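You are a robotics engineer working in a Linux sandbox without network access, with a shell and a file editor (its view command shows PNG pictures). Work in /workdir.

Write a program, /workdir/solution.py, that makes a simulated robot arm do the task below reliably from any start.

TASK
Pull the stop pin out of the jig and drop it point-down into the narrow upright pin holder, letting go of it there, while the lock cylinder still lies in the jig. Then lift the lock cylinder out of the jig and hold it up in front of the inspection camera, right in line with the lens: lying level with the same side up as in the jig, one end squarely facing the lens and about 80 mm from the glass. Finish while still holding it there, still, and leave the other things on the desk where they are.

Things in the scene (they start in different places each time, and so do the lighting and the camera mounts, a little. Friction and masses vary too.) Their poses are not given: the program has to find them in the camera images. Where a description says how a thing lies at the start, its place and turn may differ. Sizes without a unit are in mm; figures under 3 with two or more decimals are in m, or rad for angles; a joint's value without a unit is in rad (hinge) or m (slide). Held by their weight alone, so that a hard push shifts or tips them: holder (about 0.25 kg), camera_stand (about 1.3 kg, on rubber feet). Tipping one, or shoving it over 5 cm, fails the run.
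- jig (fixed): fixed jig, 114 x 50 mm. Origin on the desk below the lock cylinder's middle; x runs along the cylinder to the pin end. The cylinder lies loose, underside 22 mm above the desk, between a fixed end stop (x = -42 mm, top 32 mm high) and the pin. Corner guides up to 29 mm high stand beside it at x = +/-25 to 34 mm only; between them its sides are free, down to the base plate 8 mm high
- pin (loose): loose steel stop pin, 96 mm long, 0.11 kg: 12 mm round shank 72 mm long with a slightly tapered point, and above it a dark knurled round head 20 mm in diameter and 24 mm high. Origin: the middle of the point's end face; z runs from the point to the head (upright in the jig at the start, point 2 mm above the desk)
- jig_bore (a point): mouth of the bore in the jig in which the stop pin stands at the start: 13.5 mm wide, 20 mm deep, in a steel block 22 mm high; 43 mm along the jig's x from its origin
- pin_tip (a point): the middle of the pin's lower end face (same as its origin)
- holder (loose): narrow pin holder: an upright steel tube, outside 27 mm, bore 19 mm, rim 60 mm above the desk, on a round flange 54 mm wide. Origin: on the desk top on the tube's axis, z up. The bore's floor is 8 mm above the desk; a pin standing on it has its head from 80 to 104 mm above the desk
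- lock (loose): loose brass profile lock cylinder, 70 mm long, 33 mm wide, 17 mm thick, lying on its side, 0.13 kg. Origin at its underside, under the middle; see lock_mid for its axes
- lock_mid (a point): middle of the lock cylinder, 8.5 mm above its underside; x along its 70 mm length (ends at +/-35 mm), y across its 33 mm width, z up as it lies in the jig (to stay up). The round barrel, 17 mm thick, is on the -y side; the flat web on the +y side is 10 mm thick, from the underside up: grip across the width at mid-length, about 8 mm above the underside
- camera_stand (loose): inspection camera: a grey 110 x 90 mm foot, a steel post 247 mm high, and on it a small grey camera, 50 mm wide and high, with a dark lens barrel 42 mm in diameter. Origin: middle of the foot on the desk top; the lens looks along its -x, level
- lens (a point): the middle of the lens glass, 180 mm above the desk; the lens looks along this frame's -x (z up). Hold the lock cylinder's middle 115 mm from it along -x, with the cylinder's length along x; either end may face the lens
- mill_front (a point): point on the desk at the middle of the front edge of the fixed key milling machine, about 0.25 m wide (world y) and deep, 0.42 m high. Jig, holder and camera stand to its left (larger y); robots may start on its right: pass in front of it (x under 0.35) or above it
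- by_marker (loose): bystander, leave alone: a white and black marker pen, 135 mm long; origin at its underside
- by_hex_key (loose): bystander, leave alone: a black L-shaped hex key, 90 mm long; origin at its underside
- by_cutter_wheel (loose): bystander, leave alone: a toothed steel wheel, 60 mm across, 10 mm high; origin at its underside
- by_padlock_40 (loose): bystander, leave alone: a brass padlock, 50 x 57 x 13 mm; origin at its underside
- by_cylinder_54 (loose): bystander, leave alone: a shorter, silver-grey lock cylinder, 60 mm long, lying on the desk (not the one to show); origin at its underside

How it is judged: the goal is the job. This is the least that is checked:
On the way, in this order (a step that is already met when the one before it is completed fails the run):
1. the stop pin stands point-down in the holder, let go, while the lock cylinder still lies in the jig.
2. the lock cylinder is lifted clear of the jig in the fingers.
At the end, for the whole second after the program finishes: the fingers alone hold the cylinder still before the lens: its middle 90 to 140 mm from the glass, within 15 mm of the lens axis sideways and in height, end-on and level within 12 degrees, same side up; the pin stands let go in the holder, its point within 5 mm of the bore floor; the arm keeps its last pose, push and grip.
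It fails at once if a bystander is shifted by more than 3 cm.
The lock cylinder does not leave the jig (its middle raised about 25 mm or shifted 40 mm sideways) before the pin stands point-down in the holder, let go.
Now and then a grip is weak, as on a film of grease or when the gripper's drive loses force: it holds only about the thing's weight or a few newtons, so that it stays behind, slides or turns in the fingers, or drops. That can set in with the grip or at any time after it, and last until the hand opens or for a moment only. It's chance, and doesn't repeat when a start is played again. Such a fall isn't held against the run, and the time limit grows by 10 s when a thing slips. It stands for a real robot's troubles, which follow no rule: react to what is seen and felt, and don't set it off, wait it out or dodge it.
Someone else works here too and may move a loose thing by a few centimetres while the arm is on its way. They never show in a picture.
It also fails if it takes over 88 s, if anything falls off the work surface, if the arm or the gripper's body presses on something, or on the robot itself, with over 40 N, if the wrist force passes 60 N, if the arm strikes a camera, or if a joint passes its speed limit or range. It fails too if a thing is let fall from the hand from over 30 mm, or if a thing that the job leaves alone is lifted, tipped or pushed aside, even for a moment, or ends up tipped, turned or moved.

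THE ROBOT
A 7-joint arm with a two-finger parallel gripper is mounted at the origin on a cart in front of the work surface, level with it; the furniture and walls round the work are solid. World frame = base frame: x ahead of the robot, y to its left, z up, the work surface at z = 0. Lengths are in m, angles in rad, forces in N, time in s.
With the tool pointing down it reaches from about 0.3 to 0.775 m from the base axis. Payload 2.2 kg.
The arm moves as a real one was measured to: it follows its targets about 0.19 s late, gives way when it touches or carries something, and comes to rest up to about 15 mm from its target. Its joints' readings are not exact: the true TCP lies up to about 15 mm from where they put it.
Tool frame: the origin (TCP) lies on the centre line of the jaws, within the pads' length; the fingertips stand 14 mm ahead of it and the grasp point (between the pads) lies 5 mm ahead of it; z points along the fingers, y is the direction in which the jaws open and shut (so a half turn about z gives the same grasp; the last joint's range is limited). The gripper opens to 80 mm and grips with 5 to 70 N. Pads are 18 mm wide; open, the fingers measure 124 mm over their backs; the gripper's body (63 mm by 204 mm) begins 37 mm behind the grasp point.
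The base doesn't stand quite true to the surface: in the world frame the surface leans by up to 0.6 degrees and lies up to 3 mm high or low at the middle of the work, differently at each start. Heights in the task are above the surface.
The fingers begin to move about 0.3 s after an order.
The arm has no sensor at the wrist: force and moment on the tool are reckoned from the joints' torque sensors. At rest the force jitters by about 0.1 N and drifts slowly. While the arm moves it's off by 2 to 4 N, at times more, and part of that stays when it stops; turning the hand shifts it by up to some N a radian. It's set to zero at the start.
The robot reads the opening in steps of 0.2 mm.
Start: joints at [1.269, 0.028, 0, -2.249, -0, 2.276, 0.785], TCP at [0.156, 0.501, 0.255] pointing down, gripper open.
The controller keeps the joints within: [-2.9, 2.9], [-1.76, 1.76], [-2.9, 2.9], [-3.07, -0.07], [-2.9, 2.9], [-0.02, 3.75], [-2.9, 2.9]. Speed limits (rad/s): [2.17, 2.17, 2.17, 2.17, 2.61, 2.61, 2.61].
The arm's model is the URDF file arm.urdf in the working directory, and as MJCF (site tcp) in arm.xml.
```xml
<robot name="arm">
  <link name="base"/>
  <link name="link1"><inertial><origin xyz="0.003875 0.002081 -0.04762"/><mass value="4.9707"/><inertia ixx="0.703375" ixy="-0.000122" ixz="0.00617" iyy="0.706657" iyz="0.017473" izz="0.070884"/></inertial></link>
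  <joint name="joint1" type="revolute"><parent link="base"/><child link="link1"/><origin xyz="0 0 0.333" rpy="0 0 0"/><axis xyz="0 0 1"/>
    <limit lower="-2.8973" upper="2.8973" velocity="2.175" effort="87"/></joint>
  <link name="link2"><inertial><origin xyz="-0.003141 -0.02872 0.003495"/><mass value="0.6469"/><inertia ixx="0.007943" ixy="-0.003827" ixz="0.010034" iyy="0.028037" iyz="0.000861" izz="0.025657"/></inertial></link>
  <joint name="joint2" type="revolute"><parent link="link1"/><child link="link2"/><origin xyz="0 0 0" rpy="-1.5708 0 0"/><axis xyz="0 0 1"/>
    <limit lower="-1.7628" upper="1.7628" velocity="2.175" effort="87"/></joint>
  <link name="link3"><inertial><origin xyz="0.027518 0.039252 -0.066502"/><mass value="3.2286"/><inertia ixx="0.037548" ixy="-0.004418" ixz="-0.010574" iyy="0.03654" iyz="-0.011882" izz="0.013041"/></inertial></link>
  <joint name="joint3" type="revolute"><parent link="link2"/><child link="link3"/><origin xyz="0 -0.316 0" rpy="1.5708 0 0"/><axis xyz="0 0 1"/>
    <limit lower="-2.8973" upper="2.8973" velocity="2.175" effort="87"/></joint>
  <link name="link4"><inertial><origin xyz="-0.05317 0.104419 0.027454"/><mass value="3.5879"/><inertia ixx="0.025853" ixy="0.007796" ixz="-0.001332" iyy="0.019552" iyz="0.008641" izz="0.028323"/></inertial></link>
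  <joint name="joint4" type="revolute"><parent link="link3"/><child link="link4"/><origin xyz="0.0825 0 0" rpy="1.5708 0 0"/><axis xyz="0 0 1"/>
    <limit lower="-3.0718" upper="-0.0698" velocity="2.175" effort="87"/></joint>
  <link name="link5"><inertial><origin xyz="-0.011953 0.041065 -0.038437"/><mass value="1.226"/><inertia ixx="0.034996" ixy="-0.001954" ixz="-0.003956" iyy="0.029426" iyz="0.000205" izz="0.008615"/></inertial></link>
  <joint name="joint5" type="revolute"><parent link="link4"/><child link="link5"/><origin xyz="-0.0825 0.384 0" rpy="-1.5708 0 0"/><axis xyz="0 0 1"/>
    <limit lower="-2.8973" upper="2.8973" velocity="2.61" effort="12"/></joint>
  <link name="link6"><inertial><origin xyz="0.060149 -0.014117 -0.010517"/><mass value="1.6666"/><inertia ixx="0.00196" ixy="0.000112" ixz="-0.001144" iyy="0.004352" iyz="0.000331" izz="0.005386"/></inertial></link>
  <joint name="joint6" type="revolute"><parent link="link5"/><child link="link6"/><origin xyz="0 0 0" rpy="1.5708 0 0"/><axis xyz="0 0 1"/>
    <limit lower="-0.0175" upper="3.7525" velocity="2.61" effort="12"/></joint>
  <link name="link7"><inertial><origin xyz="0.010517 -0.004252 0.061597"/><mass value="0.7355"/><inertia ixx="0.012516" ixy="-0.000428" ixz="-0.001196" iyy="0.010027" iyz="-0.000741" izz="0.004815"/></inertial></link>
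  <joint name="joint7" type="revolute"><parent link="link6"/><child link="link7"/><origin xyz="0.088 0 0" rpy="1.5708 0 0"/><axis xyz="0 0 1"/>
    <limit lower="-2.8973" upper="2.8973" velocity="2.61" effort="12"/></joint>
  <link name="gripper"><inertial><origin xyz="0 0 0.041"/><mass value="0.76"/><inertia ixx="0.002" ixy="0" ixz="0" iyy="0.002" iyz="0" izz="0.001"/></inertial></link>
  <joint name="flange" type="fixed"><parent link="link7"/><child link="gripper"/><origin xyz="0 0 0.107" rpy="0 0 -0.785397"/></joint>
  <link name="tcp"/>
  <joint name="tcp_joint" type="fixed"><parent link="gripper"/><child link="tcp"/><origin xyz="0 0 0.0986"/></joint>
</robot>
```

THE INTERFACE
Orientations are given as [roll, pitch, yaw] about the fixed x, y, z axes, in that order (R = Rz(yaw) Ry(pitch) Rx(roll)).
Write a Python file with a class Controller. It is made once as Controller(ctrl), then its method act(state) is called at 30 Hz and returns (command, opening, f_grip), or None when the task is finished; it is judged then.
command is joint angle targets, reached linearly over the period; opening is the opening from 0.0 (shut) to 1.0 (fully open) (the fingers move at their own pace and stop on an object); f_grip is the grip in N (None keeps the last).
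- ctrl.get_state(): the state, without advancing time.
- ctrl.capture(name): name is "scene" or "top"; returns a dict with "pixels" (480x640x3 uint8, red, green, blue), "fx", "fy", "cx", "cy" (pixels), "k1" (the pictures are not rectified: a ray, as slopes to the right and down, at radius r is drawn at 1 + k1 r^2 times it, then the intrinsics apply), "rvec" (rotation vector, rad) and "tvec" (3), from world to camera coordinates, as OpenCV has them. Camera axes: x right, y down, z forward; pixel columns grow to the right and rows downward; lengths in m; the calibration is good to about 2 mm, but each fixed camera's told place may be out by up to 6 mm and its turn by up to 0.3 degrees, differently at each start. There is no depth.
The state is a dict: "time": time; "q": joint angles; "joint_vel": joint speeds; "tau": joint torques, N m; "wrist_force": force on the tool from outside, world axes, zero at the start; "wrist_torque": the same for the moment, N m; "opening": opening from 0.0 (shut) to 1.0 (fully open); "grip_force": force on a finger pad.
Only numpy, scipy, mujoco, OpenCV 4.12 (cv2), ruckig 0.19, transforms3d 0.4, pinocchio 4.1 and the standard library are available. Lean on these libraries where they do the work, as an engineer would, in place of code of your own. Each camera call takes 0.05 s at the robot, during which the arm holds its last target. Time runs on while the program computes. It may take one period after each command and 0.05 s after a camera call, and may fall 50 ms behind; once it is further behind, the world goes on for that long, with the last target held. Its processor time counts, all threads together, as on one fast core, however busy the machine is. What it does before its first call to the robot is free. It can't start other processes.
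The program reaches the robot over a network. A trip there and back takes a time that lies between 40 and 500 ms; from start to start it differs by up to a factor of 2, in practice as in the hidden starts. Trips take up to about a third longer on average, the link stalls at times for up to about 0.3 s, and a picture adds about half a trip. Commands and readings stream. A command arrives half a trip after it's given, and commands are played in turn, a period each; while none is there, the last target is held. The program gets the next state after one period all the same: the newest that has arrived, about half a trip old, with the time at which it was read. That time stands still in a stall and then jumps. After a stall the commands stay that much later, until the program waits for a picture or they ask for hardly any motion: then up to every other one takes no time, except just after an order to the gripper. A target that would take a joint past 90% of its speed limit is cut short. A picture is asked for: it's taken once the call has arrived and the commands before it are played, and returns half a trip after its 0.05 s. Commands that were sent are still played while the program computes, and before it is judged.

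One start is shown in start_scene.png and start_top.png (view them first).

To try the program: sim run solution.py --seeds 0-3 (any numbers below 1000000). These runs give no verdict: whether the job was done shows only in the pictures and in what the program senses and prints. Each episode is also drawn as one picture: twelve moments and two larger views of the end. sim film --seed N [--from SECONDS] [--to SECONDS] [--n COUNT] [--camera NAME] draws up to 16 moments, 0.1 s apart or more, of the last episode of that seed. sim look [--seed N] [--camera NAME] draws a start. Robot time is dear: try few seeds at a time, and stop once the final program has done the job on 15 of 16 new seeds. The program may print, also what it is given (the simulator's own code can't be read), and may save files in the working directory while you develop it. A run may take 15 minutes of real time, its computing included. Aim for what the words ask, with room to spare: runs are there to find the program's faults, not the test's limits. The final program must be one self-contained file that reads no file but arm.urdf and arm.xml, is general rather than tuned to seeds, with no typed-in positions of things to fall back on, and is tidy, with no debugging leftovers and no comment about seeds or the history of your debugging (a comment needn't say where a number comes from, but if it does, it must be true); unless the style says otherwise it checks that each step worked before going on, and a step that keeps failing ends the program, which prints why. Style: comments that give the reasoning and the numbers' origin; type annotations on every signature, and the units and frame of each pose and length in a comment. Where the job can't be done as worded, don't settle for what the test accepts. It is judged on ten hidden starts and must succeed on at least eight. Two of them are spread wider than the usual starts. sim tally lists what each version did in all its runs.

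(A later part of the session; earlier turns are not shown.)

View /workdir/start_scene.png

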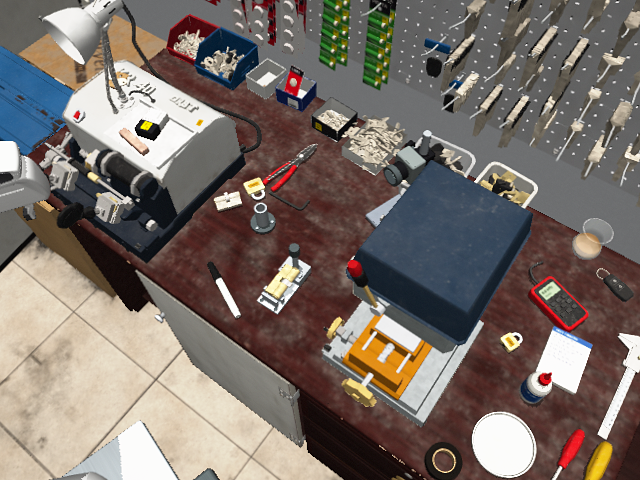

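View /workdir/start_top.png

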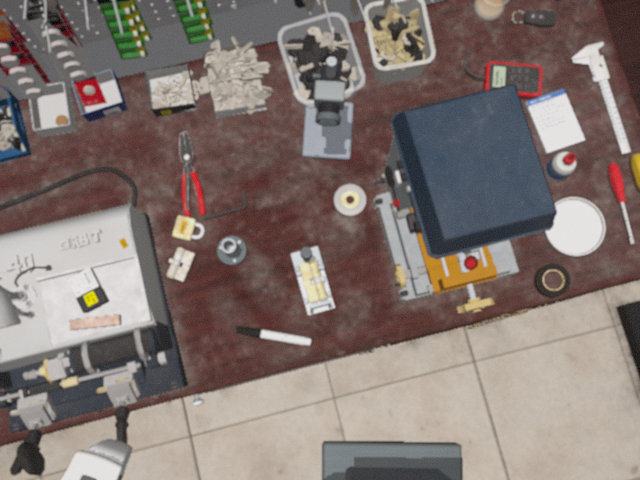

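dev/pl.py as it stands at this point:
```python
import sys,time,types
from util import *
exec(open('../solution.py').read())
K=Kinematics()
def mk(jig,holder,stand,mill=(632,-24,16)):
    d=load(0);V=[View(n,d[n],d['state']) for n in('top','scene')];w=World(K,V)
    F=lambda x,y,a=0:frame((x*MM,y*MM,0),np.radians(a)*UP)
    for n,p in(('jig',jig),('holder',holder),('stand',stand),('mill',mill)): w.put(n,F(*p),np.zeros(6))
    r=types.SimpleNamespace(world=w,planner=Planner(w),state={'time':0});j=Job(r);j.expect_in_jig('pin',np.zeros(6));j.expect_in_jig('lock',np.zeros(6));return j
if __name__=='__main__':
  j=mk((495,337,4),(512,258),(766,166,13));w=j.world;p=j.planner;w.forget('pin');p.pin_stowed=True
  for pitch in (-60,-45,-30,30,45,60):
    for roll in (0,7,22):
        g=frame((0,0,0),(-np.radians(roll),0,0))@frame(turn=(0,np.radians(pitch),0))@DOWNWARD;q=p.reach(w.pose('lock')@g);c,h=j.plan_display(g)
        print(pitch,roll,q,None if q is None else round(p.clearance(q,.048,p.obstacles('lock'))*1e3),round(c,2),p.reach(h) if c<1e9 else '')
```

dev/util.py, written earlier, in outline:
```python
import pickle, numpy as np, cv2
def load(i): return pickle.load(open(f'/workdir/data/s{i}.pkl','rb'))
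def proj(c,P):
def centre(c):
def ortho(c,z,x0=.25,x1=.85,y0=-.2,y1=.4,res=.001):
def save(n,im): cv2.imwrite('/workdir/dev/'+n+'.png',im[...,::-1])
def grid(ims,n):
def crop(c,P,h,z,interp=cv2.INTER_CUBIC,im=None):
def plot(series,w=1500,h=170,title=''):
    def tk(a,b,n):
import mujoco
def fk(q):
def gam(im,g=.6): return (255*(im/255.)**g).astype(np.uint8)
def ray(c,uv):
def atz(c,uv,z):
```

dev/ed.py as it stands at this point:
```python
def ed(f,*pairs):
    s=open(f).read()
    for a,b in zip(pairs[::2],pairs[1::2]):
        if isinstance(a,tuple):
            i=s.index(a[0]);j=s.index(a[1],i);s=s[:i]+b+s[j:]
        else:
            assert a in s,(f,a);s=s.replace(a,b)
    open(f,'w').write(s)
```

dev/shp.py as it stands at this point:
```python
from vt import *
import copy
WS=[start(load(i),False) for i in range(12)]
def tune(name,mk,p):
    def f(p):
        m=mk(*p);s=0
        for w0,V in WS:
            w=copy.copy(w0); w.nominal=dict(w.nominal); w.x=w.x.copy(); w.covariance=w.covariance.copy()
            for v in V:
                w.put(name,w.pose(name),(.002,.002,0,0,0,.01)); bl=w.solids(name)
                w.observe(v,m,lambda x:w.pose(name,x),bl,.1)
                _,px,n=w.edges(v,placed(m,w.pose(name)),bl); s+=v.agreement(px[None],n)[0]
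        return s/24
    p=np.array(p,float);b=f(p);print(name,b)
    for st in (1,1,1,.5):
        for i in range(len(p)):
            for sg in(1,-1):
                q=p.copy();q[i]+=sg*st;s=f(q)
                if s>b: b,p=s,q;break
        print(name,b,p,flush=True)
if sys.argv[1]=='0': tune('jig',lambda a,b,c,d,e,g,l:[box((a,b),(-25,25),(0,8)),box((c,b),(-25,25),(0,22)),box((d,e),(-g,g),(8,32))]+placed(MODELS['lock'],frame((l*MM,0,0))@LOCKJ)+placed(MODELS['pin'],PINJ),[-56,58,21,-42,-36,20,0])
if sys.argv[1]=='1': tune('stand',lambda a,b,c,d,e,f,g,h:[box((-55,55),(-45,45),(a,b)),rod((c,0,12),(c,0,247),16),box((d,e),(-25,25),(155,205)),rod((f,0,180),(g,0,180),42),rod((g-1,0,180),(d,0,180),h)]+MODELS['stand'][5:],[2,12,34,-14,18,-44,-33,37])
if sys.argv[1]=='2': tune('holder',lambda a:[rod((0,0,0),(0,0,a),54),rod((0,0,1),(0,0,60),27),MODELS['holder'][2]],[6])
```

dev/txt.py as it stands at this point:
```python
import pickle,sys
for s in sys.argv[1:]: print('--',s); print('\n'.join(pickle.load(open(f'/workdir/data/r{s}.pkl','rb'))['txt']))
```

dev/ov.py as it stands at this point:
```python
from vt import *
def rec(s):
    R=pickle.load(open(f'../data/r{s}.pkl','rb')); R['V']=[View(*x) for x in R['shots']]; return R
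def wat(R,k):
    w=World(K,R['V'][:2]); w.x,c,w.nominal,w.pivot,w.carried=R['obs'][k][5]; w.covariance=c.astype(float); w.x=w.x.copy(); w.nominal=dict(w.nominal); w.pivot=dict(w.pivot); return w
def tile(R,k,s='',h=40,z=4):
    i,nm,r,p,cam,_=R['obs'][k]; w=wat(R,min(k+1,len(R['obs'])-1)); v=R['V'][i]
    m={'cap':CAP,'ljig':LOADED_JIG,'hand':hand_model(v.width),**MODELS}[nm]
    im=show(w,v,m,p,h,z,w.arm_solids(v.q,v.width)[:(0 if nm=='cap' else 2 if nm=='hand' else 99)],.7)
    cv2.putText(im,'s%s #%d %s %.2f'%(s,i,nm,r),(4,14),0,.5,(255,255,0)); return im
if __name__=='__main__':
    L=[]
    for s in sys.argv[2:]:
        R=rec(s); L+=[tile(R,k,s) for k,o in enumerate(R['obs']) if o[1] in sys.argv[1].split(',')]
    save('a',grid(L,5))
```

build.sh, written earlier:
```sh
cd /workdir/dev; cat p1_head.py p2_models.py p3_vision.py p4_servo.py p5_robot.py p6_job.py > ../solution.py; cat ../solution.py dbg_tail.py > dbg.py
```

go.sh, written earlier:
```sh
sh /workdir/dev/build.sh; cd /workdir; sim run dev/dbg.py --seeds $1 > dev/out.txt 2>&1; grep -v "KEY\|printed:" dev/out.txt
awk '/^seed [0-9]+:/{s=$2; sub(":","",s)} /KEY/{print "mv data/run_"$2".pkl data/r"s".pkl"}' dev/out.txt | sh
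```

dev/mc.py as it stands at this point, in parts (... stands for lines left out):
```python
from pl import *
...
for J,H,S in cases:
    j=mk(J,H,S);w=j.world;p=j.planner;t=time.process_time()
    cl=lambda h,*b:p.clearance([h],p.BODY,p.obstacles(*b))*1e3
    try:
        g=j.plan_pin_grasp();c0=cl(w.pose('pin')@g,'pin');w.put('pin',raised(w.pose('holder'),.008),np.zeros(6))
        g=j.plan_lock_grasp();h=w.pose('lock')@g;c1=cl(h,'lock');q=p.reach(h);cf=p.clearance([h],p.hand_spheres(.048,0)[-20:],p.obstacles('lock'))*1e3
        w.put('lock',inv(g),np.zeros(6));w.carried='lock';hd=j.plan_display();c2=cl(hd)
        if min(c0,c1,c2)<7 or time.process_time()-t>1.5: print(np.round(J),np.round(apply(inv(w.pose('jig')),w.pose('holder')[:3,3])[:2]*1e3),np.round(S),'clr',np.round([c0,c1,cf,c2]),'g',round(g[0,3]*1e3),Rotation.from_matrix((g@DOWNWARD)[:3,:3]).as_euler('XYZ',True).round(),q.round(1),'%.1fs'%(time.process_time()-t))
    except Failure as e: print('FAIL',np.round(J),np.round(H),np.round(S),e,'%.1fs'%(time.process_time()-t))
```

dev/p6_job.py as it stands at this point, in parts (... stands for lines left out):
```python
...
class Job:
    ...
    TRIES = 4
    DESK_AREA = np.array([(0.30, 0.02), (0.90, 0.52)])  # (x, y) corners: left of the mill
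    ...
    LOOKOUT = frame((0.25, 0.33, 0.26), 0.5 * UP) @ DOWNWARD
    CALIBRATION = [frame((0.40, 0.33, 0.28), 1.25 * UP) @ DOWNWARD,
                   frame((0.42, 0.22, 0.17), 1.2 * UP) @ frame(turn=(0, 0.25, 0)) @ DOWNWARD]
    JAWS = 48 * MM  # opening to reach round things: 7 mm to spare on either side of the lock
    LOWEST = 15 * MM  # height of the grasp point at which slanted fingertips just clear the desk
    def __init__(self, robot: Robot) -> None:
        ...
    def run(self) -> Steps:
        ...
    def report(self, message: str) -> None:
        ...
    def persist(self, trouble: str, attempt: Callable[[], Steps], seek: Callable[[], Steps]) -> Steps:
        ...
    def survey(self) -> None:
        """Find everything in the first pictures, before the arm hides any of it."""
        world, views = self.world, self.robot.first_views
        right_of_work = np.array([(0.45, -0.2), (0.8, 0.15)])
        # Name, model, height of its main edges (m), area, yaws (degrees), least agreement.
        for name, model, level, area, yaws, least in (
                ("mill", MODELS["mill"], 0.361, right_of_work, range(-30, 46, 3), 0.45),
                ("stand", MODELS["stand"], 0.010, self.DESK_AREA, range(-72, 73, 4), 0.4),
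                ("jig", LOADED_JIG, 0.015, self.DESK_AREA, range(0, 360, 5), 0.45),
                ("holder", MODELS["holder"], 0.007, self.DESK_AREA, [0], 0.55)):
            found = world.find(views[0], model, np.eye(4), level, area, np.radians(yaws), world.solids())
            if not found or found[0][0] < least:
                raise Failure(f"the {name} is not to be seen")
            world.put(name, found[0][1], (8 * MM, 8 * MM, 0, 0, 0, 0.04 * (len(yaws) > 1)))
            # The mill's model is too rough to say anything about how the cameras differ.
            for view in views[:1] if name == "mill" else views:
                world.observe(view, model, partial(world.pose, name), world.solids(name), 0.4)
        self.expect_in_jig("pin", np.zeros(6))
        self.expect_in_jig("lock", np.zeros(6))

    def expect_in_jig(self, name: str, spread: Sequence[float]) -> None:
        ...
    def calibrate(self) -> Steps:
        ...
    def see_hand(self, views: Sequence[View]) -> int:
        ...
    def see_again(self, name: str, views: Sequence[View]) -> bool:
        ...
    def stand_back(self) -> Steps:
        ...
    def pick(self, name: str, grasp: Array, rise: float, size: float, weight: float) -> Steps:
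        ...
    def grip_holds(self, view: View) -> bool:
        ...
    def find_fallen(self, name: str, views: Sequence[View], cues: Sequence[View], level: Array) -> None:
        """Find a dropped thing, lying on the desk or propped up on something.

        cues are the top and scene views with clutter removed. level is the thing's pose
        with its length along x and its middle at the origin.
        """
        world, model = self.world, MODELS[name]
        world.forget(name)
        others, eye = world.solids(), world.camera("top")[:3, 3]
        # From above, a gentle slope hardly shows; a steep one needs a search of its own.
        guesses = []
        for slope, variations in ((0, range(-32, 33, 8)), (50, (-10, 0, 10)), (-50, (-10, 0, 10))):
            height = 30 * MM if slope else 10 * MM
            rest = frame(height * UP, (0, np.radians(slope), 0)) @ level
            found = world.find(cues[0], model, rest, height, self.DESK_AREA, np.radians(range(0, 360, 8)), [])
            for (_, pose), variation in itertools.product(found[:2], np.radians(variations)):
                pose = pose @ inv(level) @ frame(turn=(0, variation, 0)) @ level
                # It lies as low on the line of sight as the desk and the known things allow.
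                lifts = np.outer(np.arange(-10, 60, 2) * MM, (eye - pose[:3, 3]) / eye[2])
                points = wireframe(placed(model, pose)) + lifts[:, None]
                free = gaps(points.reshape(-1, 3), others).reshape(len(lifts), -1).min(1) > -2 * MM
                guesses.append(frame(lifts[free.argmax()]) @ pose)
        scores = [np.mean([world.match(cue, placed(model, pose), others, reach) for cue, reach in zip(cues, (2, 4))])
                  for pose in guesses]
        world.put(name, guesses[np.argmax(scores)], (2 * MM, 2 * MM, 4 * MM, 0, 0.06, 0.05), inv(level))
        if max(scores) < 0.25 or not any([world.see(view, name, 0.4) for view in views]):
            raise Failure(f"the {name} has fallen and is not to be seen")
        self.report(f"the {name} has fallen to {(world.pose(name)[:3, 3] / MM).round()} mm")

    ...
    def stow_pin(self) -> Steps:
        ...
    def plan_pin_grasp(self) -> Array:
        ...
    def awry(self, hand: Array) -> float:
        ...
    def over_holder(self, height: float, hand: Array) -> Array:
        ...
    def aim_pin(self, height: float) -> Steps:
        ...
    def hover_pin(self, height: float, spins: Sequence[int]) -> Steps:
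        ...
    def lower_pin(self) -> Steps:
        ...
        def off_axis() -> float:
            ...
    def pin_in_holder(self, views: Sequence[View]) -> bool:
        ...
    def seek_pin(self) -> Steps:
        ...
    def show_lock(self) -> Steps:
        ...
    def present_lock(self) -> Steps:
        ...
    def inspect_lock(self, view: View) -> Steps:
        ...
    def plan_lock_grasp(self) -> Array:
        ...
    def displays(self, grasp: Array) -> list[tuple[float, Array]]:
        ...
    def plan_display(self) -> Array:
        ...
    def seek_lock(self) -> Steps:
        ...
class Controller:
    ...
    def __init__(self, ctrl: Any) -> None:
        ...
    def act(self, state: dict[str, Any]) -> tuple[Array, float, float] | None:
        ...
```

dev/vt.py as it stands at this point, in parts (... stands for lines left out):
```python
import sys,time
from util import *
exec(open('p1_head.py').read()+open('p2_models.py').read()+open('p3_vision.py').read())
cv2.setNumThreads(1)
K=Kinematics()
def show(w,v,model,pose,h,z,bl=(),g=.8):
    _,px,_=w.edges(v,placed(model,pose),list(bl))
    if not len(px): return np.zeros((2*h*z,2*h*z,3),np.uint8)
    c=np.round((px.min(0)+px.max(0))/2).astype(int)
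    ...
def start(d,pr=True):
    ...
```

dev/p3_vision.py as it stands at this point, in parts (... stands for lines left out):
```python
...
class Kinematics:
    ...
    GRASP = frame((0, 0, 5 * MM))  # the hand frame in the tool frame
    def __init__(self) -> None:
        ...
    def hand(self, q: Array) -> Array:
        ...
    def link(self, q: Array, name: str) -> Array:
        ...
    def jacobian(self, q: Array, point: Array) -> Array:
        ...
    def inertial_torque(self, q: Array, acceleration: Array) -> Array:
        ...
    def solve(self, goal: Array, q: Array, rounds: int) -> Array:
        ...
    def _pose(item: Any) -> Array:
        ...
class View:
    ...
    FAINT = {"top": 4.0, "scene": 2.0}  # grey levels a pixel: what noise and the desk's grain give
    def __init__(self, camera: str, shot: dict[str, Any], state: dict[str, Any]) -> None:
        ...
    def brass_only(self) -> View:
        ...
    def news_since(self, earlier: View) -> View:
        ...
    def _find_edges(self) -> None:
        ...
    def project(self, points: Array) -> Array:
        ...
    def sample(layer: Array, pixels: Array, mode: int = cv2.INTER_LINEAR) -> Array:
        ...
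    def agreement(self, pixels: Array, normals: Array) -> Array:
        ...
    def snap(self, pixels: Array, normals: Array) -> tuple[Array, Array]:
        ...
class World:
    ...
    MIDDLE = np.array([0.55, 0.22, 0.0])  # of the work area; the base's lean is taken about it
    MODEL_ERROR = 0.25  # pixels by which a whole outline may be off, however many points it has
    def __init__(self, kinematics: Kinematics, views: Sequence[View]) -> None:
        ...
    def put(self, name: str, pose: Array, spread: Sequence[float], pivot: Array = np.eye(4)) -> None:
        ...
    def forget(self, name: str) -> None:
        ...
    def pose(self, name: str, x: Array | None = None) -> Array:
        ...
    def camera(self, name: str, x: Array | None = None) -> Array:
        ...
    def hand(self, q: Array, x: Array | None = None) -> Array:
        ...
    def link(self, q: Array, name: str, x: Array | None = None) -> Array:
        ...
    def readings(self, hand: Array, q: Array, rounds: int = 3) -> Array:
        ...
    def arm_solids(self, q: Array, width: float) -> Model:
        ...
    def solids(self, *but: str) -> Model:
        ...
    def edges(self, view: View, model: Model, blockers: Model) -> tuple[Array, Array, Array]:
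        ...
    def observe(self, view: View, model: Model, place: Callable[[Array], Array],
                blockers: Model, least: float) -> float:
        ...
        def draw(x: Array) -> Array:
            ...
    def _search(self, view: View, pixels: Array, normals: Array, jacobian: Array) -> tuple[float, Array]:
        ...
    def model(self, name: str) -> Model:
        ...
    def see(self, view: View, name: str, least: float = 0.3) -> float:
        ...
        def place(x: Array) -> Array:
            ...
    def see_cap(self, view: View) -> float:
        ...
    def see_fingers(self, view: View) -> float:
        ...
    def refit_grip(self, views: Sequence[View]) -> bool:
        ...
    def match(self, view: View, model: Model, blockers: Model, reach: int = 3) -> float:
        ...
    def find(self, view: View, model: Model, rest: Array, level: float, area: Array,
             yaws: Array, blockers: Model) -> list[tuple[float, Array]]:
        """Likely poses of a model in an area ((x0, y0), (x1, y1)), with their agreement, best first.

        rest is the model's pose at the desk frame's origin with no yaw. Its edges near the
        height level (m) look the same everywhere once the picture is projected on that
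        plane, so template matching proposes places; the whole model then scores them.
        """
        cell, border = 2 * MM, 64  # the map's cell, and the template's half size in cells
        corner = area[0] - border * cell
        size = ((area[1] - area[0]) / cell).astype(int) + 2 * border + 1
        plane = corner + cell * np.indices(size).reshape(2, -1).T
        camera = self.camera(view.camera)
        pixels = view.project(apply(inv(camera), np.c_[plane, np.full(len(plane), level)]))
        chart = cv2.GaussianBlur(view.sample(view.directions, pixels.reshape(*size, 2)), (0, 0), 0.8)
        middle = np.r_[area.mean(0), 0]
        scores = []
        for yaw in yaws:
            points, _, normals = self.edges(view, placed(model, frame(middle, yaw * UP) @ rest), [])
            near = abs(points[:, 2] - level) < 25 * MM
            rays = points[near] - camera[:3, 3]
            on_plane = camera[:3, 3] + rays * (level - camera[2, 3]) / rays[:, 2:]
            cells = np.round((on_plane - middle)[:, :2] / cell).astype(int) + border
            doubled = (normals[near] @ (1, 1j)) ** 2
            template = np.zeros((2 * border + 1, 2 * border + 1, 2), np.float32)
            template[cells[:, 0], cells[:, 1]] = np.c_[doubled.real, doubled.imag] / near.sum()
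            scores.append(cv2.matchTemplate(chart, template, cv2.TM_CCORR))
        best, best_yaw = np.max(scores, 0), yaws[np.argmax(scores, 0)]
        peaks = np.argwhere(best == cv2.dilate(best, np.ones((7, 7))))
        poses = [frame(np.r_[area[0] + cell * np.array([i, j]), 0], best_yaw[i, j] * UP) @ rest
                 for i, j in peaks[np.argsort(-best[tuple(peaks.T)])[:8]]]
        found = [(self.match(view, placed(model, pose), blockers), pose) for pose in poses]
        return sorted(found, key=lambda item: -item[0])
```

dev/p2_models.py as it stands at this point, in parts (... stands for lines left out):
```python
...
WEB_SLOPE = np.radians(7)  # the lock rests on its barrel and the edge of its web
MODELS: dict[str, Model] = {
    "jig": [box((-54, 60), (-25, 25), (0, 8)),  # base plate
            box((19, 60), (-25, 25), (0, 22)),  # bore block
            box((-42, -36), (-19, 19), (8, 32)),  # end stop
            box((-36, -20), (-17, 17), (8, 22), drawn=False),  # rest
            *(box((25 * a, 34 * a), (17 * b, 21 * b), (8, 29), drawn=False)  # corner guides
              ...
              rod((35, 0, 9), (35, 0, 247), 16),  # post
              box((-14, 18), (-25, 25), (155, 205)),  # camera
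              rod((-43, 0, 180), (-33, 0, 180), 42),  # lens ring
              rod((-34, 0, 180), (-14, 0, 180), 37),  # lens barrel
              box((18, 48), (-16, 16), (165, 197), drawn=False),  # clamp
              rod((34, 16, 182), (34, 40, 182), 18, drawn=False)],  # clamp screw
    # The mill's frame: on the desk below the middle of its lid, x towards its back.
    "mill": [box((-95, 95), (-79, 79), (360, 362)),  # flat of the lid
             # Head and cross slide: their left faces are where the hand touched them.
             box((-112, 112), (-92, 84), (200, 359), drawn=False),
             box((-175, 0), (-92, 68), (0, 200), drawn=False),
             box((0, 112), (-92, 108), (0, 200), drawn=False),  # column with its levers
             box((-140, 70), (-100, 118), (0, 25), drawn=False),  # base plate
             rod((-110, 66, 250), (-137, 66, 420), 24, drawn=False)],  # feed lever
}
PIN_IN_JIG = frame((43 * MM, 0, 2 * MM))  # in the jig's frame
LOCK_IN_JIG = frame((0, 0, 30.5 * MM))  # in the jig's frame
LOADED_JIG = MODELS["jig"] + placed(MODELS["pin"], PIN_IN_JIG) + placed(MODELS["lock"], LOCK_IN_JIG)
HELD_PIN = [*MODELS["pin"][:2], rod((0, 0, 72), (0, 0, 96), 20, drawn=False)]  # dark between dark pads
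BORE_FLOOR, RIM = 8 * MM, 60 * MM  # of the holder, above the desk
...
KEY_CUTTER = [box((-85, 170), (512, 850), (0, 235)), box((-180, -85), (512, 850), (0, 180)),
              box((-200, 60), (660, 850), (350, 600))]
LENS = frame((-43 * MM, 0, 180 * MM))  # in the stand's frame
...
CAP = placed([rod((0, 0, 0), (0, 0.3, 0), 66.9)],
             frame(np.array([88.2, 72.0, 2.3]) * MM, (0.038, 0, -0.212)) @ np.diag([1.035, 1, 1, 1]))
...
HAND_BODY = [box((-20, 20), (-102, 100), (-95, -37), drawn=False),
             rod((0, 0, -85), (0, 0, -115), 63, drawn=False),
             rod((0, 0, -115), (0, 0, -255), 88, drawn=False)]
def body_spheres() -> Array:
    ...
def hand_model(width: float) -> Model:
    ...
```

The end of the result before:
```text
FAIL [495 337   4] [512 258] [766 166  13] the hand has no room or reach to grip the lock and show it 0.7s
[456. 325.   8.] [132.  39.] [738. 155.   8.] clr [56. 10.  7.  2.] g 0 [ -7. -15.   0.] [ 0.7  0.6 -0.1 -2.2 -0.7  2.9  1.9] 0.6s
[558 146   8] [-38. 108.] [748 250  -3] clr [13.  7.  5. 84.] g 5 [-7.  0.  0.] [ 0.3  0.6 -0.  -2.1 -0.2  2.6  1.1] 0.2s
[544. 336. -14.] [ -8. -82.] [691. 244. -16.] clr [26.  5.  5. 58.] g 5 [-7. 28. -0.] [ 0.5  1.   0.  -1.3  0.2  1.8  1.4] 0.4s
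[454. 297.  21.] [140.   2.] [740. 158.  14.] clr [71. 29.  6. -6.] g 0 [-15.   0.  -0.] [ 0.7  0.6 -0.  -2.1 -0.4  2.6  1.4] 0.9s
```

```bash
cd /workdir; mkdir -p data/look; for s in $(seq 20 119); do f=$(sim look --seed $s --camera top | awk '{print $2}'); mv $f data/look/t$s.png; done; cd dev; cat > lk.py <<'E'
from pl import *
cv2.setNumThreads(1)
out={}
for s in range(20+int(sys.argv[1]),120,4):
    d=load(3);d['top']['pixels']=cv2.imread(f'../data/look/t{s}.png')[...,::-1].copy();v=View('top',d['top'],d['state']);w=World(K,[v]);sc=[]
    A=np.array([(.28,-.02),(.92,.55)])
    for n,m,l,a,y in(('mill',MODELS['mill'],.361,np.array([(0.45,-0.2),(0.8,0.15)]),range(-30,46,3)),('stand',MODELS['stand'],.01,A,range(-72,73,4)),('jig',LOADED_JIG,.015,A,range(0,360,5)),('holder',MODELS['holder'],.007,A,[0])):
        f=w.find(v,m,np.eye(4),l,a,np.radians(y),w.solids());w.put(n,f[0][1],np.zeros(6));sc+=[f[0][0],f[1][0]]
    T=frame((.632,-.024,0),np.radians(16)*UP)@inv(w.pose('mill'))
    P=[T@w.pose(n) for n in('jig','holder','stand')];out[s]=([(p[0,3]*1e3,p[1,3]*1e3,np.degrees(heading(p[:,0]))) for p in P],sc)
pickle.dump(out,open(f'lk{sys.argv[1]}.pkl','wb'))
E
for i in 0 1 2 3; do OMP_NUM_THREADS=1 python lk.py $i & done; wait
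python - <<'E'
from util import *
o={}
for i in range(4): o.update(pickle.load(open(f'lk{i}.pkl','rb')))
pickle.dump(o,open('lk.pkl','wb'));ks=sorted(o)
P=np.array([np.ravel(o[k][0]) for k in ks]);S=np.array([o[k][1] for k in ks])
print(np.percentile(P,[0,5,50,95,100],axis=0).round());print(np.percentile(S,[0,5,50,95,100],axis=0));print((S[:,::2]-S[:,1::2]).min(0),np.array(ks)[(S[:,::2]-S[:,1::2]).argmin(0)])
print(np.sort(np.linalg.norm(P[:,:2]-P[:,3:5],axis=1))[:12])
s=open('mc.py').read();a=s.index('cases=');b=s.index('for J,H,S')
open('mc2.py','w').write(s[:a]+"o=pickle.load(open('lk.pkl','rb'));cases=[(*o[k][0],k) for k in sorted(o)][int(sys.argv[1])::4]\n"+s[b:].replace('for J,H,S','for J,H,S,k').replace('print(np.round(J)','print(k,np.round(J)').replace("'FAIL',","'FAIL',k,").replace('<7 or','<8 or abs(g[0,2])>.4 or abs(g[1,2])>.2 or'))
E
for i in 0 1 2 3; do OMP_NUM_THREADS=1 python mc2.py $i 50 > mc$i.txt 2>&1 & done; wait; cat mc?.txt
```

```text
[[303.  95. -44. 252. 226.  -2. 528. -12. -71.]
 [442. 135. -26. 419. 254.  -2. 673. 143. -15.]
 [487. 207.   1. 475. 349.   1. 740. 221.  -3.]
 [536. 307.  31. 583. 399.   4. 780. 259.  14.]
 [559. 346.  46. 603. 442.   4. 790. 286.  17.]]
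[[0.53 0.5  0.51 0.25 0.64 0.36 0.69 0.53]
 [0.6  0.55 0.53 0.28 0.66 0.4  0.81 0.57]
 [0.73 0.61 0.69 0.36 0.72 0.48 0.87 0.63]
 [0.8  0.66 0.76 0.58 0.77 0.52 0.92 0.69]
 [0.81 0.68 0.8  0.65 0.79 0.6  0.93 0.75]]
[0.03 0.01 0.1  0.07] [111  73  95 110]
[82.22 82.22 83.76 84.88 87.32 88.02 88.84 91.93 92.54 96.02 96.33 96.93]
32 [524. 230.   6.] [-17. 108.] [747. 256. -11.] clr [64. 12.  8. 60.] g 0 [-0. 28.  0.] [ 0.4  0.8  0.  -1.7  0.1  2.   1. ] 0.2s
56 [466. 203.  26.] [57. 93.] [750. 186.   9.] clr [69. 22.  9.  8.] g 0 [-7.  0.  0.] [ 0.4  0.5 -0.  -2.3 -0.3  2.8  1. ] 0.1s
60 [484. 291.  26.] [-10.  88.] [715. 243. -15.] clr [57. 11.  8. 37.] g 0 [-0. 40.  0.] [ 0.5  0.9  0.  -1.4  0.   1.7  0.8] 0.3s
76 [455. 135.  16.] [ 42. 243.] [758. 180.  13.] clr [23. 28.  3.  7.] g 0 [-22.   0.   0.] [ 0.4  0.4 -0.1 -2.4 -0.8  2.6  1.6] 0.6s
84 [499. 268.  36.] [ 1. 85.] [737. 174.  -3.] clr [62.  4.  8. 38.] g -10 [  0. -28.   0.] [ 0.3  0.6  0.2 -2.4  0.1  3.5  0.5] 0.7s
96 [460. 307.  31.] [-5. 84.] [718. 232.   5.] clr [50.  4. -0. 14.] g -5 [-22. -50. 180.] [ 0.9  0.6 -0.3 -2.3 -2.6  2.6  0.3] 0.6s
112 [478. 207. -14.] [89. 78.] [759. 172.  13.] clr [51. 28.  3. 10.] g 0 [-22.   0.   0.] [ 0.5  0.6 -0.  -2.1 -0.4  2.4  1.8] 0.7s
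29 [448. 219. -14.] [ 42. 129.] [734. 180.  17.] clr [72. 11.  3.  7.] g 0 [-22.   0.   0.] [ 0.6  0.5 -0.  -2.2 -0.4  2.4  1.9] 0.6s
37 [493. 282.   1.] [ 8. 96.] [720. 206.  -7.] clr [50. 11.  5. 92.] g -5 [ -7. -40.  -0.] [ 1.5  1.  -0.9 -2.4 -0.1  3.4  1.9] 0.4s
105 [502. 271.  13.] [-5. 82.] [758. 202.  10.] clr [62.  7.  3. 19.] g 5 [-15.  40.   0.] [ 0.5  1.  -0.  -1.3 -0.   1.6  1.2] 0.4s
34 [457. 244.   8.] [ 59. 116.] [790. 203.  14.] clr [83. 25.  6.  8.] g 0 [-15.   0.   0.] [ 0.6  0.5 -0.  -2.2 -0.4  2.6  1.6] 0.2s
38 [487. 238.  16.] [21. 86.] [696. 221.  13.] clr [26. 10.  5. 47.] g 0 [ -7. -28.   0.] [ 1.1  0.7 -0.6 -2.4 -0.4  3.5  1.5] 0.3s
50 [486. 314.  11.] [ 6. 92.] [765. 268.   1.] clr [70.  9.  8. 87.] g -10 [  0. -28.  -0.] [ 1.1  0.7 -0.6 -2.3 -0.6  3.4  1.9] 0.5s
54 [456. 195. -19.] [-35.  90.] [776. 179.   5.] clr [43. 13.  4.  9.] g 0 [-15.  15.  -0.] [ 0.4  0.6 -0.  -2.1 -0.   2.3  1.6] 0.2s
62 [471. 271.   1.] [-22. 128.] [781. 137.   5.] clr [82. 12.  1. -9.] g 5 [-22.  15.  -0.] [ 0.6  0.7 -0.  -1.8 -0.2  2.1  1.5] 0.8s
78 [499. 290.  11.] [-3. 98.] [778. 199.  13.] clr [63.  5. -0. 15.] g -10 [-22. -40.   0.] [ 1.6  1.1 -0.9 -2.3 -0.1  3.4  1.7] 0.6s
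102 [510. 254. -22.] [ 5. 98.] [779. 223.   6.] clr [76. 11.  8. 24.] g -5 [ -0. -40.  -0.] [ 1.5  1.  -0.9 -2.3 -0.1  3.2  2.2] 0.4s
114 [535. 254.  31.] [18. 96.] [765. 248.  -3.] clr [53. 11.  7. 78.] g 0 [ -0. -28.  -0.] [ 0.3  0.7  0.2 -2.3  0.1  3.4  0.5] 0.2s
118 [512. 346.  16.] [  5. -82.] [758. 194.   5.] clr [38.  8.  8. 20.] g -10 [  0. -28.   0.] [ 1.   0.7 -0.4 -2.2 -0.5  3.3  1.7] 0.4s
23 [523. 279. -26.] [-89.  66.] [775. 197.  12.] clr [72. 35.  6. 12.] g 0 [-15.   0.  -0.] [ 0.5  0.7 -0.  -1.8 -0.2  2.3  1.9] 0.1s
27 [515. 269.   9.] [-23.  84.] [740. 238.  -0.] clr [47. 12.  5. 59.] g 0 [-7. 28. -0.] [ 0.5  0.8  0.  -1.6  0.   1.9  1.1] 0.1s
31 [458. 177.  16.] [ 13. 150.] [756. 180.  13.] clr [50. 15.  6.  8.] g 0 [-15.   0.   0.] [ 0.5  0.5 -0.1 -2.3 -0.6  2.7  1.4] 0.7s
75 [466. 179.  -4.] [  7. 101.] [528. -12. -71.] clr [ 32.  10.   3. 109.] g -5 [-15. -40.   0.] [ 1.6  1.  -0.9 -2.6 -0.   3.5  1.8] 0.5s
79 [491. 262. -29.] [-85.  94.] [740. 190.  13.] clr [69. 35.  6. 12.] g 0 [-15.   0.   0.] [ 0.5  0.6 -0.  -2.  -0.2  2.4  2. ] 0.1s
```

```bash
cd /workdir/dev; python - <<'E'
from ed import ed
ed('p6_job.py','area, np.radians(yaws), world.solids())','area, np.radians(yaws))','np.radians(range(0, 360, 8)), [])','np.radians(range(0, 360, 8)))')
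ed('p3_vision.py','yaws: Array, blockers: Model)','yaws: Array)','placed(model, pose), blockers), pose)','placed(model, pose), []), pose)')
ed('lk.py',',w.solids())',')')
ed('p2_models.py','''  # flat of the lid
''','''  # flat of the lid
             box((-108, 108), (-92, 92), (308, 310)),  # its skirt
''','(-92, 84), (200, 359), drawn=False),','(-92, 84), (200, 300), drawn=False),\n             box((-95, 95), (-79, 79), (300, 360), drawn=False),')
E
sh build.sh; cat >> shp.py <<'E'
if sys.argv[1]=='3': tune('mill',lambda a,b,c,d,e,f,g,h:[box((-a,a),(-b,b),(h,h+2)),box((c,d),(e,f),(g,g+2)),box((-90,90),(-75,75),(0,350),False)],[95,79,-108,108,-92,92,308,360])
E
sed -i 's/(1,1,1,.5)/(4,2,2,2,1)/' shp.py; OMP_NUM_THREADS=1 python shp.py 3
python - <<'E'
from util import *
o=pickle.load(open('lk.pkl','rb'))
for k in o:
    P=np.ravel(o[k][0])
    if P[0]<420 or P[3]<390 or P[6]<660: print(k,P.round(),np.round(o[k][1],2))
E
```

```text
mill 0.763784
mill 0.76624537 [  95.   79. -108.  104.  -92.   92.  304.  360.]
mill 0.7987241 [  93.   79. -106.  106.  -92.   90.  304.  360.]
mill 0.7987241 [  93.   79. -106.  106.  -92.   90.  304.  360.]
mill 0.7987241 [  93.   79. -106.  106.  -92.   90.  304.  360.]
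mill 0.7987241 [  93.   79. -106.  106.  -92.   90.  304.  360.]
100 [523. 152.  -9. 485. 369.   1. 528.  -8. -71.] [0.67 0.58 0.52 0.46 0.68 0.38 0.84 0.62]
73 [524. 196.  31. 439. 251.   1. 530. -10. -71.] [0.75 0.63 0.58 0.57 0.75 0.52 0.82 0.62]
117 [504. 170.   9. 374. 341.   4. 777. 173. -12.] [0.69 0.62 0.74 0.35 0.72 0.49 0.86 0.6 ]
75 [466. 179.  -4. 481. 279.   1. 528. -12. -71.] [0.65 0.58 0.52 0.49 0.71 0.44 0.85 0.66]
111 [303.  95.   4. 252. 254.   4. 550. 141.  -8.] [0.53 0.5  0.69 0.37 0.74 0.53 0.89 0.64]
```

```bash
cd /workdir/dev; python - <<'E'
from ed import ed
ed('p2_models.py','(-108, 108), (-92, 92), (308, 310)','(-106, 106), (-92, 90), (304, 306)','(-95, 95), (-79, 79)','(-93, 93), (-79, 79)')
E
sh build.sh; for i in 0 1 2 3; do OMP_NUM_THREADS=1 python lk.py $i & done; wait
python - <<'E'
from util import *
o={}
for i in range(4): o.update(pickle.load(open(f'lk{i}.pkl','rb')))
pickle.dump(o,open('lk.pkl','wb'));ks=sorted(o)
P=np.array([np.ravel(o[k][0]) for k in ks]);S=np.array([o[k][1] for k in ks])
print(np.percentile(P,[0,5,50,95,100],axis=0).round());print(np.percentile(S,[0,5,50,95,100],axis=0));print((S[:,::2]-S[:,1::2]).min(0))
E
for s in 37 84 62 96; do sh go.sh $s; done;  python txt.py 37 84 62 96 | grep  "pick\|scene lock\|scene pin\|close"
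```

```text
[[428. 128. -44. 395. 226.  -2. 669. 137. -19.]
 [444. 136. -26. 421. 261.   1. 687. 165. -15.]
 [489. 207.   1. 475. 352.   1. 746. 225.  -3.]
 [537. 307.  31. 585. 399.   1. 781. 260.  16.]
 [561. 346.  46. 603. 442.   4. 791. 286.  17.]]
[[0.38 0.36 0.46 0.26 0.64 0.38 0.69 0.53]
 [0.61 0.43 0.53 0.28 0.66 0.41 0.81 0.57]
 [0.73 0.5  0.69 0.34 0.72 0.48 0.87 0.63]
 [0.8  0.54 0.76 0.38 0.77 0.52 0.92 0.69]
 [0.82 0.56 0.8  0.39 0.79 0.55 0.93 0.75]]
[0.02 0.13 0.15 0.07]
seed 37: ran (24.01 s, 3.6 s of it while the program computed)
  peaks (forces smoothed over 0.04 s; joint_speed as a share of its limit): {'wrist_N': 2.18, 'joint_speed': 0.5}
    Giving up: the pin has fallen and is not to be seen
seed 37 drawn, picture: /workdir/pics/film_37_37.png
1 run
seed 84: ran (36.79 s, 3.16 s of it while the program computed)
  peaks (forces smoothed over 0.04 s; joint_speed as a share of its limit): {'wrist_N': 2.51, 'joint_speed': 0.46}
     19.3 s  the pin stands in the holder
     29.8 s  the lock may have shifted in the fingers
     35.4 s  the lock's middle is held at [-115.   -0.    0.] mm in the lens's frame
seed 84 drawn, picture: /workdir/pics/film_38_84.png
1 run
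seed 62: ran (13.95 s, 1.96 s of it while the program computed)
  peaks (forces smoothed over 0.04 s; joint_speed as a share of its limit): {'wrist_N': 1.87, 'joint_speed': 0.31}; upsets: ['holder was moved 25 mm at 5.0 s']
     12.6 s  the holder has moved by 25 mm
     12.6 s  the pin may have shifted in the fingers
    Giving up: the hand has no room or reach to hold the pin over the holder
seed 62 drawn, picture: /workdir/pics/film_39_62.png
1 run
seed 96: ran (15.15 s, 1.93 s of it while the program computed)
  peaks (forces smoothed over 0.04 s; joint_speed as a share of its limit): {'wrist_N': 1.88, 'joint_speed': 0.31}
     13.8 s  the pin may have shifted in the fingers
    Giving up: the hand has no room or reach to hold the pin over the holder
seed 96 drawn, picture: /workdir/pics/film_40_96.png
1 run
  5.8 pick pin [ 0.  0. 83.] rpy [ 0.   0.  62.9] clear 50.4 [ 0.5  0.5 -0.  -2.  -0.   2.5  0.2]
   close shift [ 0.5  0.4 -0.5]
  9.7 picked True width 17.7 49.89426635205746 [0.2 0.  0.6]
 12.5 #8 scene pin 0.71 n=51 ok [494.8 368.9  93.6] d [-1.1 -0.6 -1.2] [-0.7  0.5  0. ]
 12.5 #8 scene pin 0.54 n=51 ok [494.9 369.7  94.4] d [-0.7 -0.1 -0.4] [-0.1  0.2  0.1]
 19.0 #11 scene pin 0.42 n=53 NO [496.8 367.8   8. ] d [0. 0. 0.] [0. 0. 0.]
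 21.1 #13 scene pin 0.33 n=53 NO [497.2 368.6   8. ] d [0. 0. 0.] [0. 0. 0.]
 21.1 #13 scene pin 0.09 n=72 NO [535.1 273.9   2. ] d [0. 0. 0.] [0. 0. 0.]
  5.9 pick pin [ 0. -0. 83.] rpy [ 0.   0.  65.6] clear 62.0 [ 0.5  0.5 -0.  -2.  -0.   2.5  0.1]
   close shift [ 0.5  0.5 -0.5]
  9.9 picked True width 17.7 49.97739873826504 [0.2 0.  0.7]
 12.7 #8 scene pin 0.96 n=48 ok [451.  321.2  95. ] d [-0.2  1.4 -0.9] [ 0.8 -0.   0. ]
 12.7 #8 scene pin 0.94 n=48 ok [450.8 320.3  95.9] d [-0.3  0.4  0.1] [0.1 0.1 0. ]
 19.3 #11 scene pin 0.66 n=53 ok [453.  319.5   8. ] d [-0.1 -0.   0. ] [-0.1  0.8  0. ]
 19.5 pick lock [ 5. -0. -2.] rpy [-9.1 39.6 29.8] clear 4.2 [ 0.5  0.9 -0.  -1.4 -0.2  1.7  0.8]
   close shift [ 0.1  0.1 -0. ]
 26.4 picked True width 31.7 50.00497314031463 [1.1 0.  1.6]
 29.8 #16 scene lock 0.00 n=0 NO [583.5 171.1 179.8] d [0. 0. 0.] [0. 0. 0.]
 29.8 #16 scene lock 0.00 n=0 NO [583.5 171.1 180.1] d [0. 0. 0.] [0. 0. 0.]
 31.5 #17 scene lock 0.72 n=76 ok [555.3 227.3 180.1] d [0.1 0.1 0.1] [ 0.  -0.1 -0. ]
 32.8 #18 scene lock 0.70 n=85 ok [556.  226.  180.1] d [-0.2  0.4 -0.4] [ 0.3 -0.2  0. ]
  5.8 pick pin [-0.  0. 83.] rpy [ 0.   0.  62.2] clear 82.4 [ 0.5  0.5 -0.  -2.1 -0.   2.6  0.2]
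   close shift [ 0.5  0.4 -0.5]
  9.6 picked True width 17.7 49.85449444502592 [0.1 0.  0.8]
 12.6 #8 scene pin 0.79 n=49 ok [450.7 402.1  87.2] d [-2.4  5.9 -7.4] [2.9 0.8 0.1]
  5.9 pick pin [ 0.  0. 83.] rpy [ 0.   0.  60.2] clear 50.3 [ 0.6  0.5 -0.  -2.1 -0.   2.6  0.3]
   close shift [0.6 0.3 1. ]
 10.4 picked True width 17.7 49.8922274261713 [-0.1  0.   0.1]
 13.8 #8 scene pin 0.74 n=48 ok [405.3 379.4  91.9] d [-1.4  3.7 -3. ] [1.7 0.4 0.1]
```

```bash
cd /workdir/dev; python -c "
from ov import *
L=[];Pl=[]
for s in (37,62,96,14,15):
  R=rec(s); L+=[tile(R,k,s,32,5) for k,o in enumerate(R['obs']) if o[1]=='pin']
  if s in(62,96):
    g=R['log'];t=np.array([l[0]['time'] for l in g]);Pl+=[plot([(t,np.array([l[0]['grip_force'] for l in g])),(t,np.clip([l[0]['opening']*800-170 for l in g],0,60))],1600,160,str(s))]
o=pickle.load(open('lk.pkl','rb'));ks=sorted(o,key=lambda k:o[k][1][0])[:1]+sorted(o,key=lambda k:o[k][1][2])[:2]+sorted(o,key=lambda k:o[k][1][6])[:2];print(ks)
save('a',np.vstack([grid(L,5)]+Pl+[grid([cv2.imread(f'../data/look/t{k}.png')[40:360,170:490,::-1] for k in ks],5)]))
"; python txt.py 37 62 96 | grep holder
```

View /workdir/dev/a.png

```text
[111, 100, 75, 110, 106]
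  0.1 #0 top holder 0.92 n=130 ok [499.  370.6   0. ] d [-1.   0.6  0. ] [0. 0. 0.]
  0.3 #1 scene holder 0.84 n=161 ok [499.  370.6   0. ] d [0.1 0.  0. ] [0. 0. 0.]
 12.5 #8 scene holder 0.78 n=161 ok [496.8 367.3   0. ] d [-0.1 -0.6  0. ] [0. 0. 0.]
 15.0 #9 scene holder 0.72 n=161 ok [496.6 367.7   0. ] d [-0.1 -0.2  0. ] [0. 0. 0.]
 17.1 #10 scene holder 0.65 n=160 ok [496.7 367.9   0. ] d [0.1 0.2 0. ] [0. 0. 0.]
 19.0 #11 scene holder 0.70 n=161 ok [496.8 367.8   0. ] d [ 0.1 -0.1  0. ] [0. 0. 0.]
 20.9 #12 top holder 0.72 n=130 ok [497.1 368.9   0. ] d [0.3 1.1 0. ] [0. 0. 0.]
 21.1 #13 scene holder 0.71 n=161 ok [497.2 368.6   0. ] d [ 0.  -0.3  0. ] [0. 0. 0.]
  0.3 #0 top holder 0.87 n=131 ok [450.9 395.    0. ] d [-1.1  1.   0. ] [0. 0. 0.]
  0.5 #1 scene holder 0.80 n=161 ok [450.8 394.8   0. ] d [-0.1 -0.2  0. ] [0. 0. 0.]
 12.6 #8 scene holder 0.73 n=161 ok [429.2 392.4   0. ] d [-24.7  -2.9   0. ] [0. 0. 0.]
 12.6 ** the holder has moved by 25 mm
  0.1 #0 top holder 0.85 n=130 ok [404.4 374.8   0. ] d [0.4 0.8 0. ] [0. 0. 0.]
  0.3 #1 scene holder 0.82 n=162 ok [404.  374.4   0. ] d [-0.4 -0.4  0. ] [0. 0. 0.]
 13.8 #8 scene holder 0.80 n=162 ok [407.5 374.1   0. ] d [-0.3 -0.6  0. ] [0. 0. 0.]
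```

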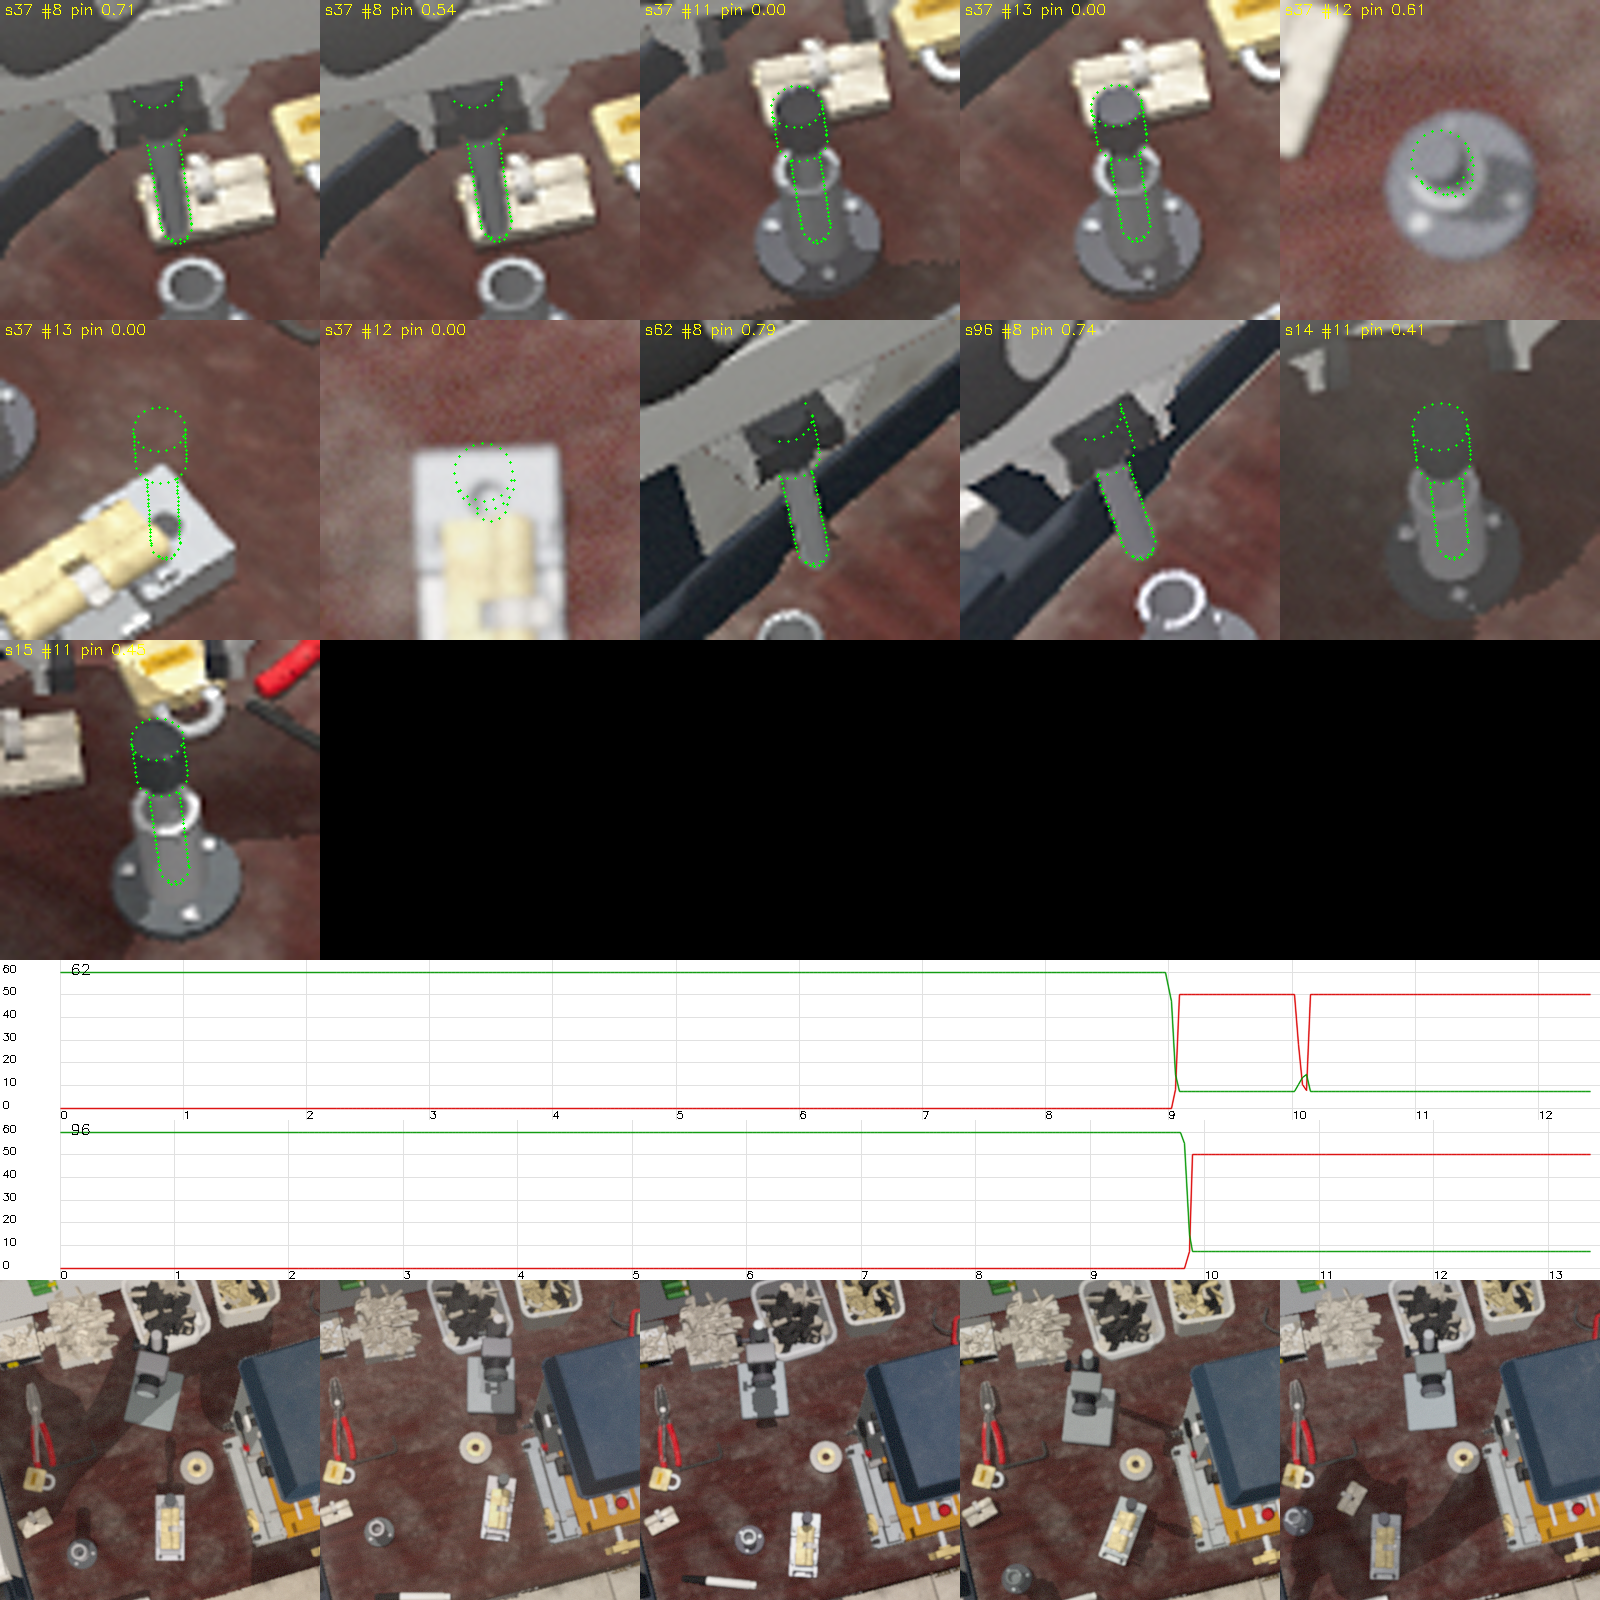

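```bash
cd /workdir/dev; cat > t2.py <<'E'
from ov import *
RS={s:rec(s) for s in (0,4,8,9,10,11,12,13,14,15,16,17,18,37,84)}
for sh,hd,z0 in ((12,20,72),(11,19,72),(0,20,72),(0,19,72),(0,18,72),(0,19,73)):
  MODELS['pin'][:]=[rod((0,0,0),(0,0,7),7.5,sh>0),rod((0,0,6),(0,0,72),sh or 12,sh>0),rod((0,0,z0),(0,0,168-z0),hd)];T=[];F=[]
  for s,R in RS.items():
    for k,o in enumerate(R['obs']):
      if o[1]=='pin' and abs(o[3][2,3]-.008)<.001 and R['V'][o[0]].camera=='scene':
        for v,L in((R['V'][o[0]],T),(R['V'][8],None),(R['V'][7],F)):
          if L is not None: w=wat(R,k);L.append(w.see(v,'pin',-1))
  print(sh,hd,z0,np.sort(T)[:6],np.mean(T).round(2),np.sort(F)[-4:])
E
OMP_NUM_THREADS=1 python t2.py
```

```text
12 20 72 [0.33 0.41 0.42 0.44 0.45 0.48] 0.55 [0.   0.   0.   0.44]
11 19 72 [0.34 0.41 0.44 0.45 0.46 0.51] 0.55 [0.   0.   0.   0.42]
0 20 72 [0.41 0.41 0.43 0.45 0.49 0.49] 0.59 [0.   0.   0.   0.44]
0 19 72 [0.33 0.44 0.45 0.46 0.51 0.52] 0.59 [0.   0.   0.   0.42]
0 18 72 [0.34 0.42 0.45 0.48 0.52 0.53] 0.59 [0.   0.   0.   0.41]
0 19 73 [0.36 0.47 0.49 0.49 0.53 0.56] 0.62 [0.   0.   0.   0.43]
```

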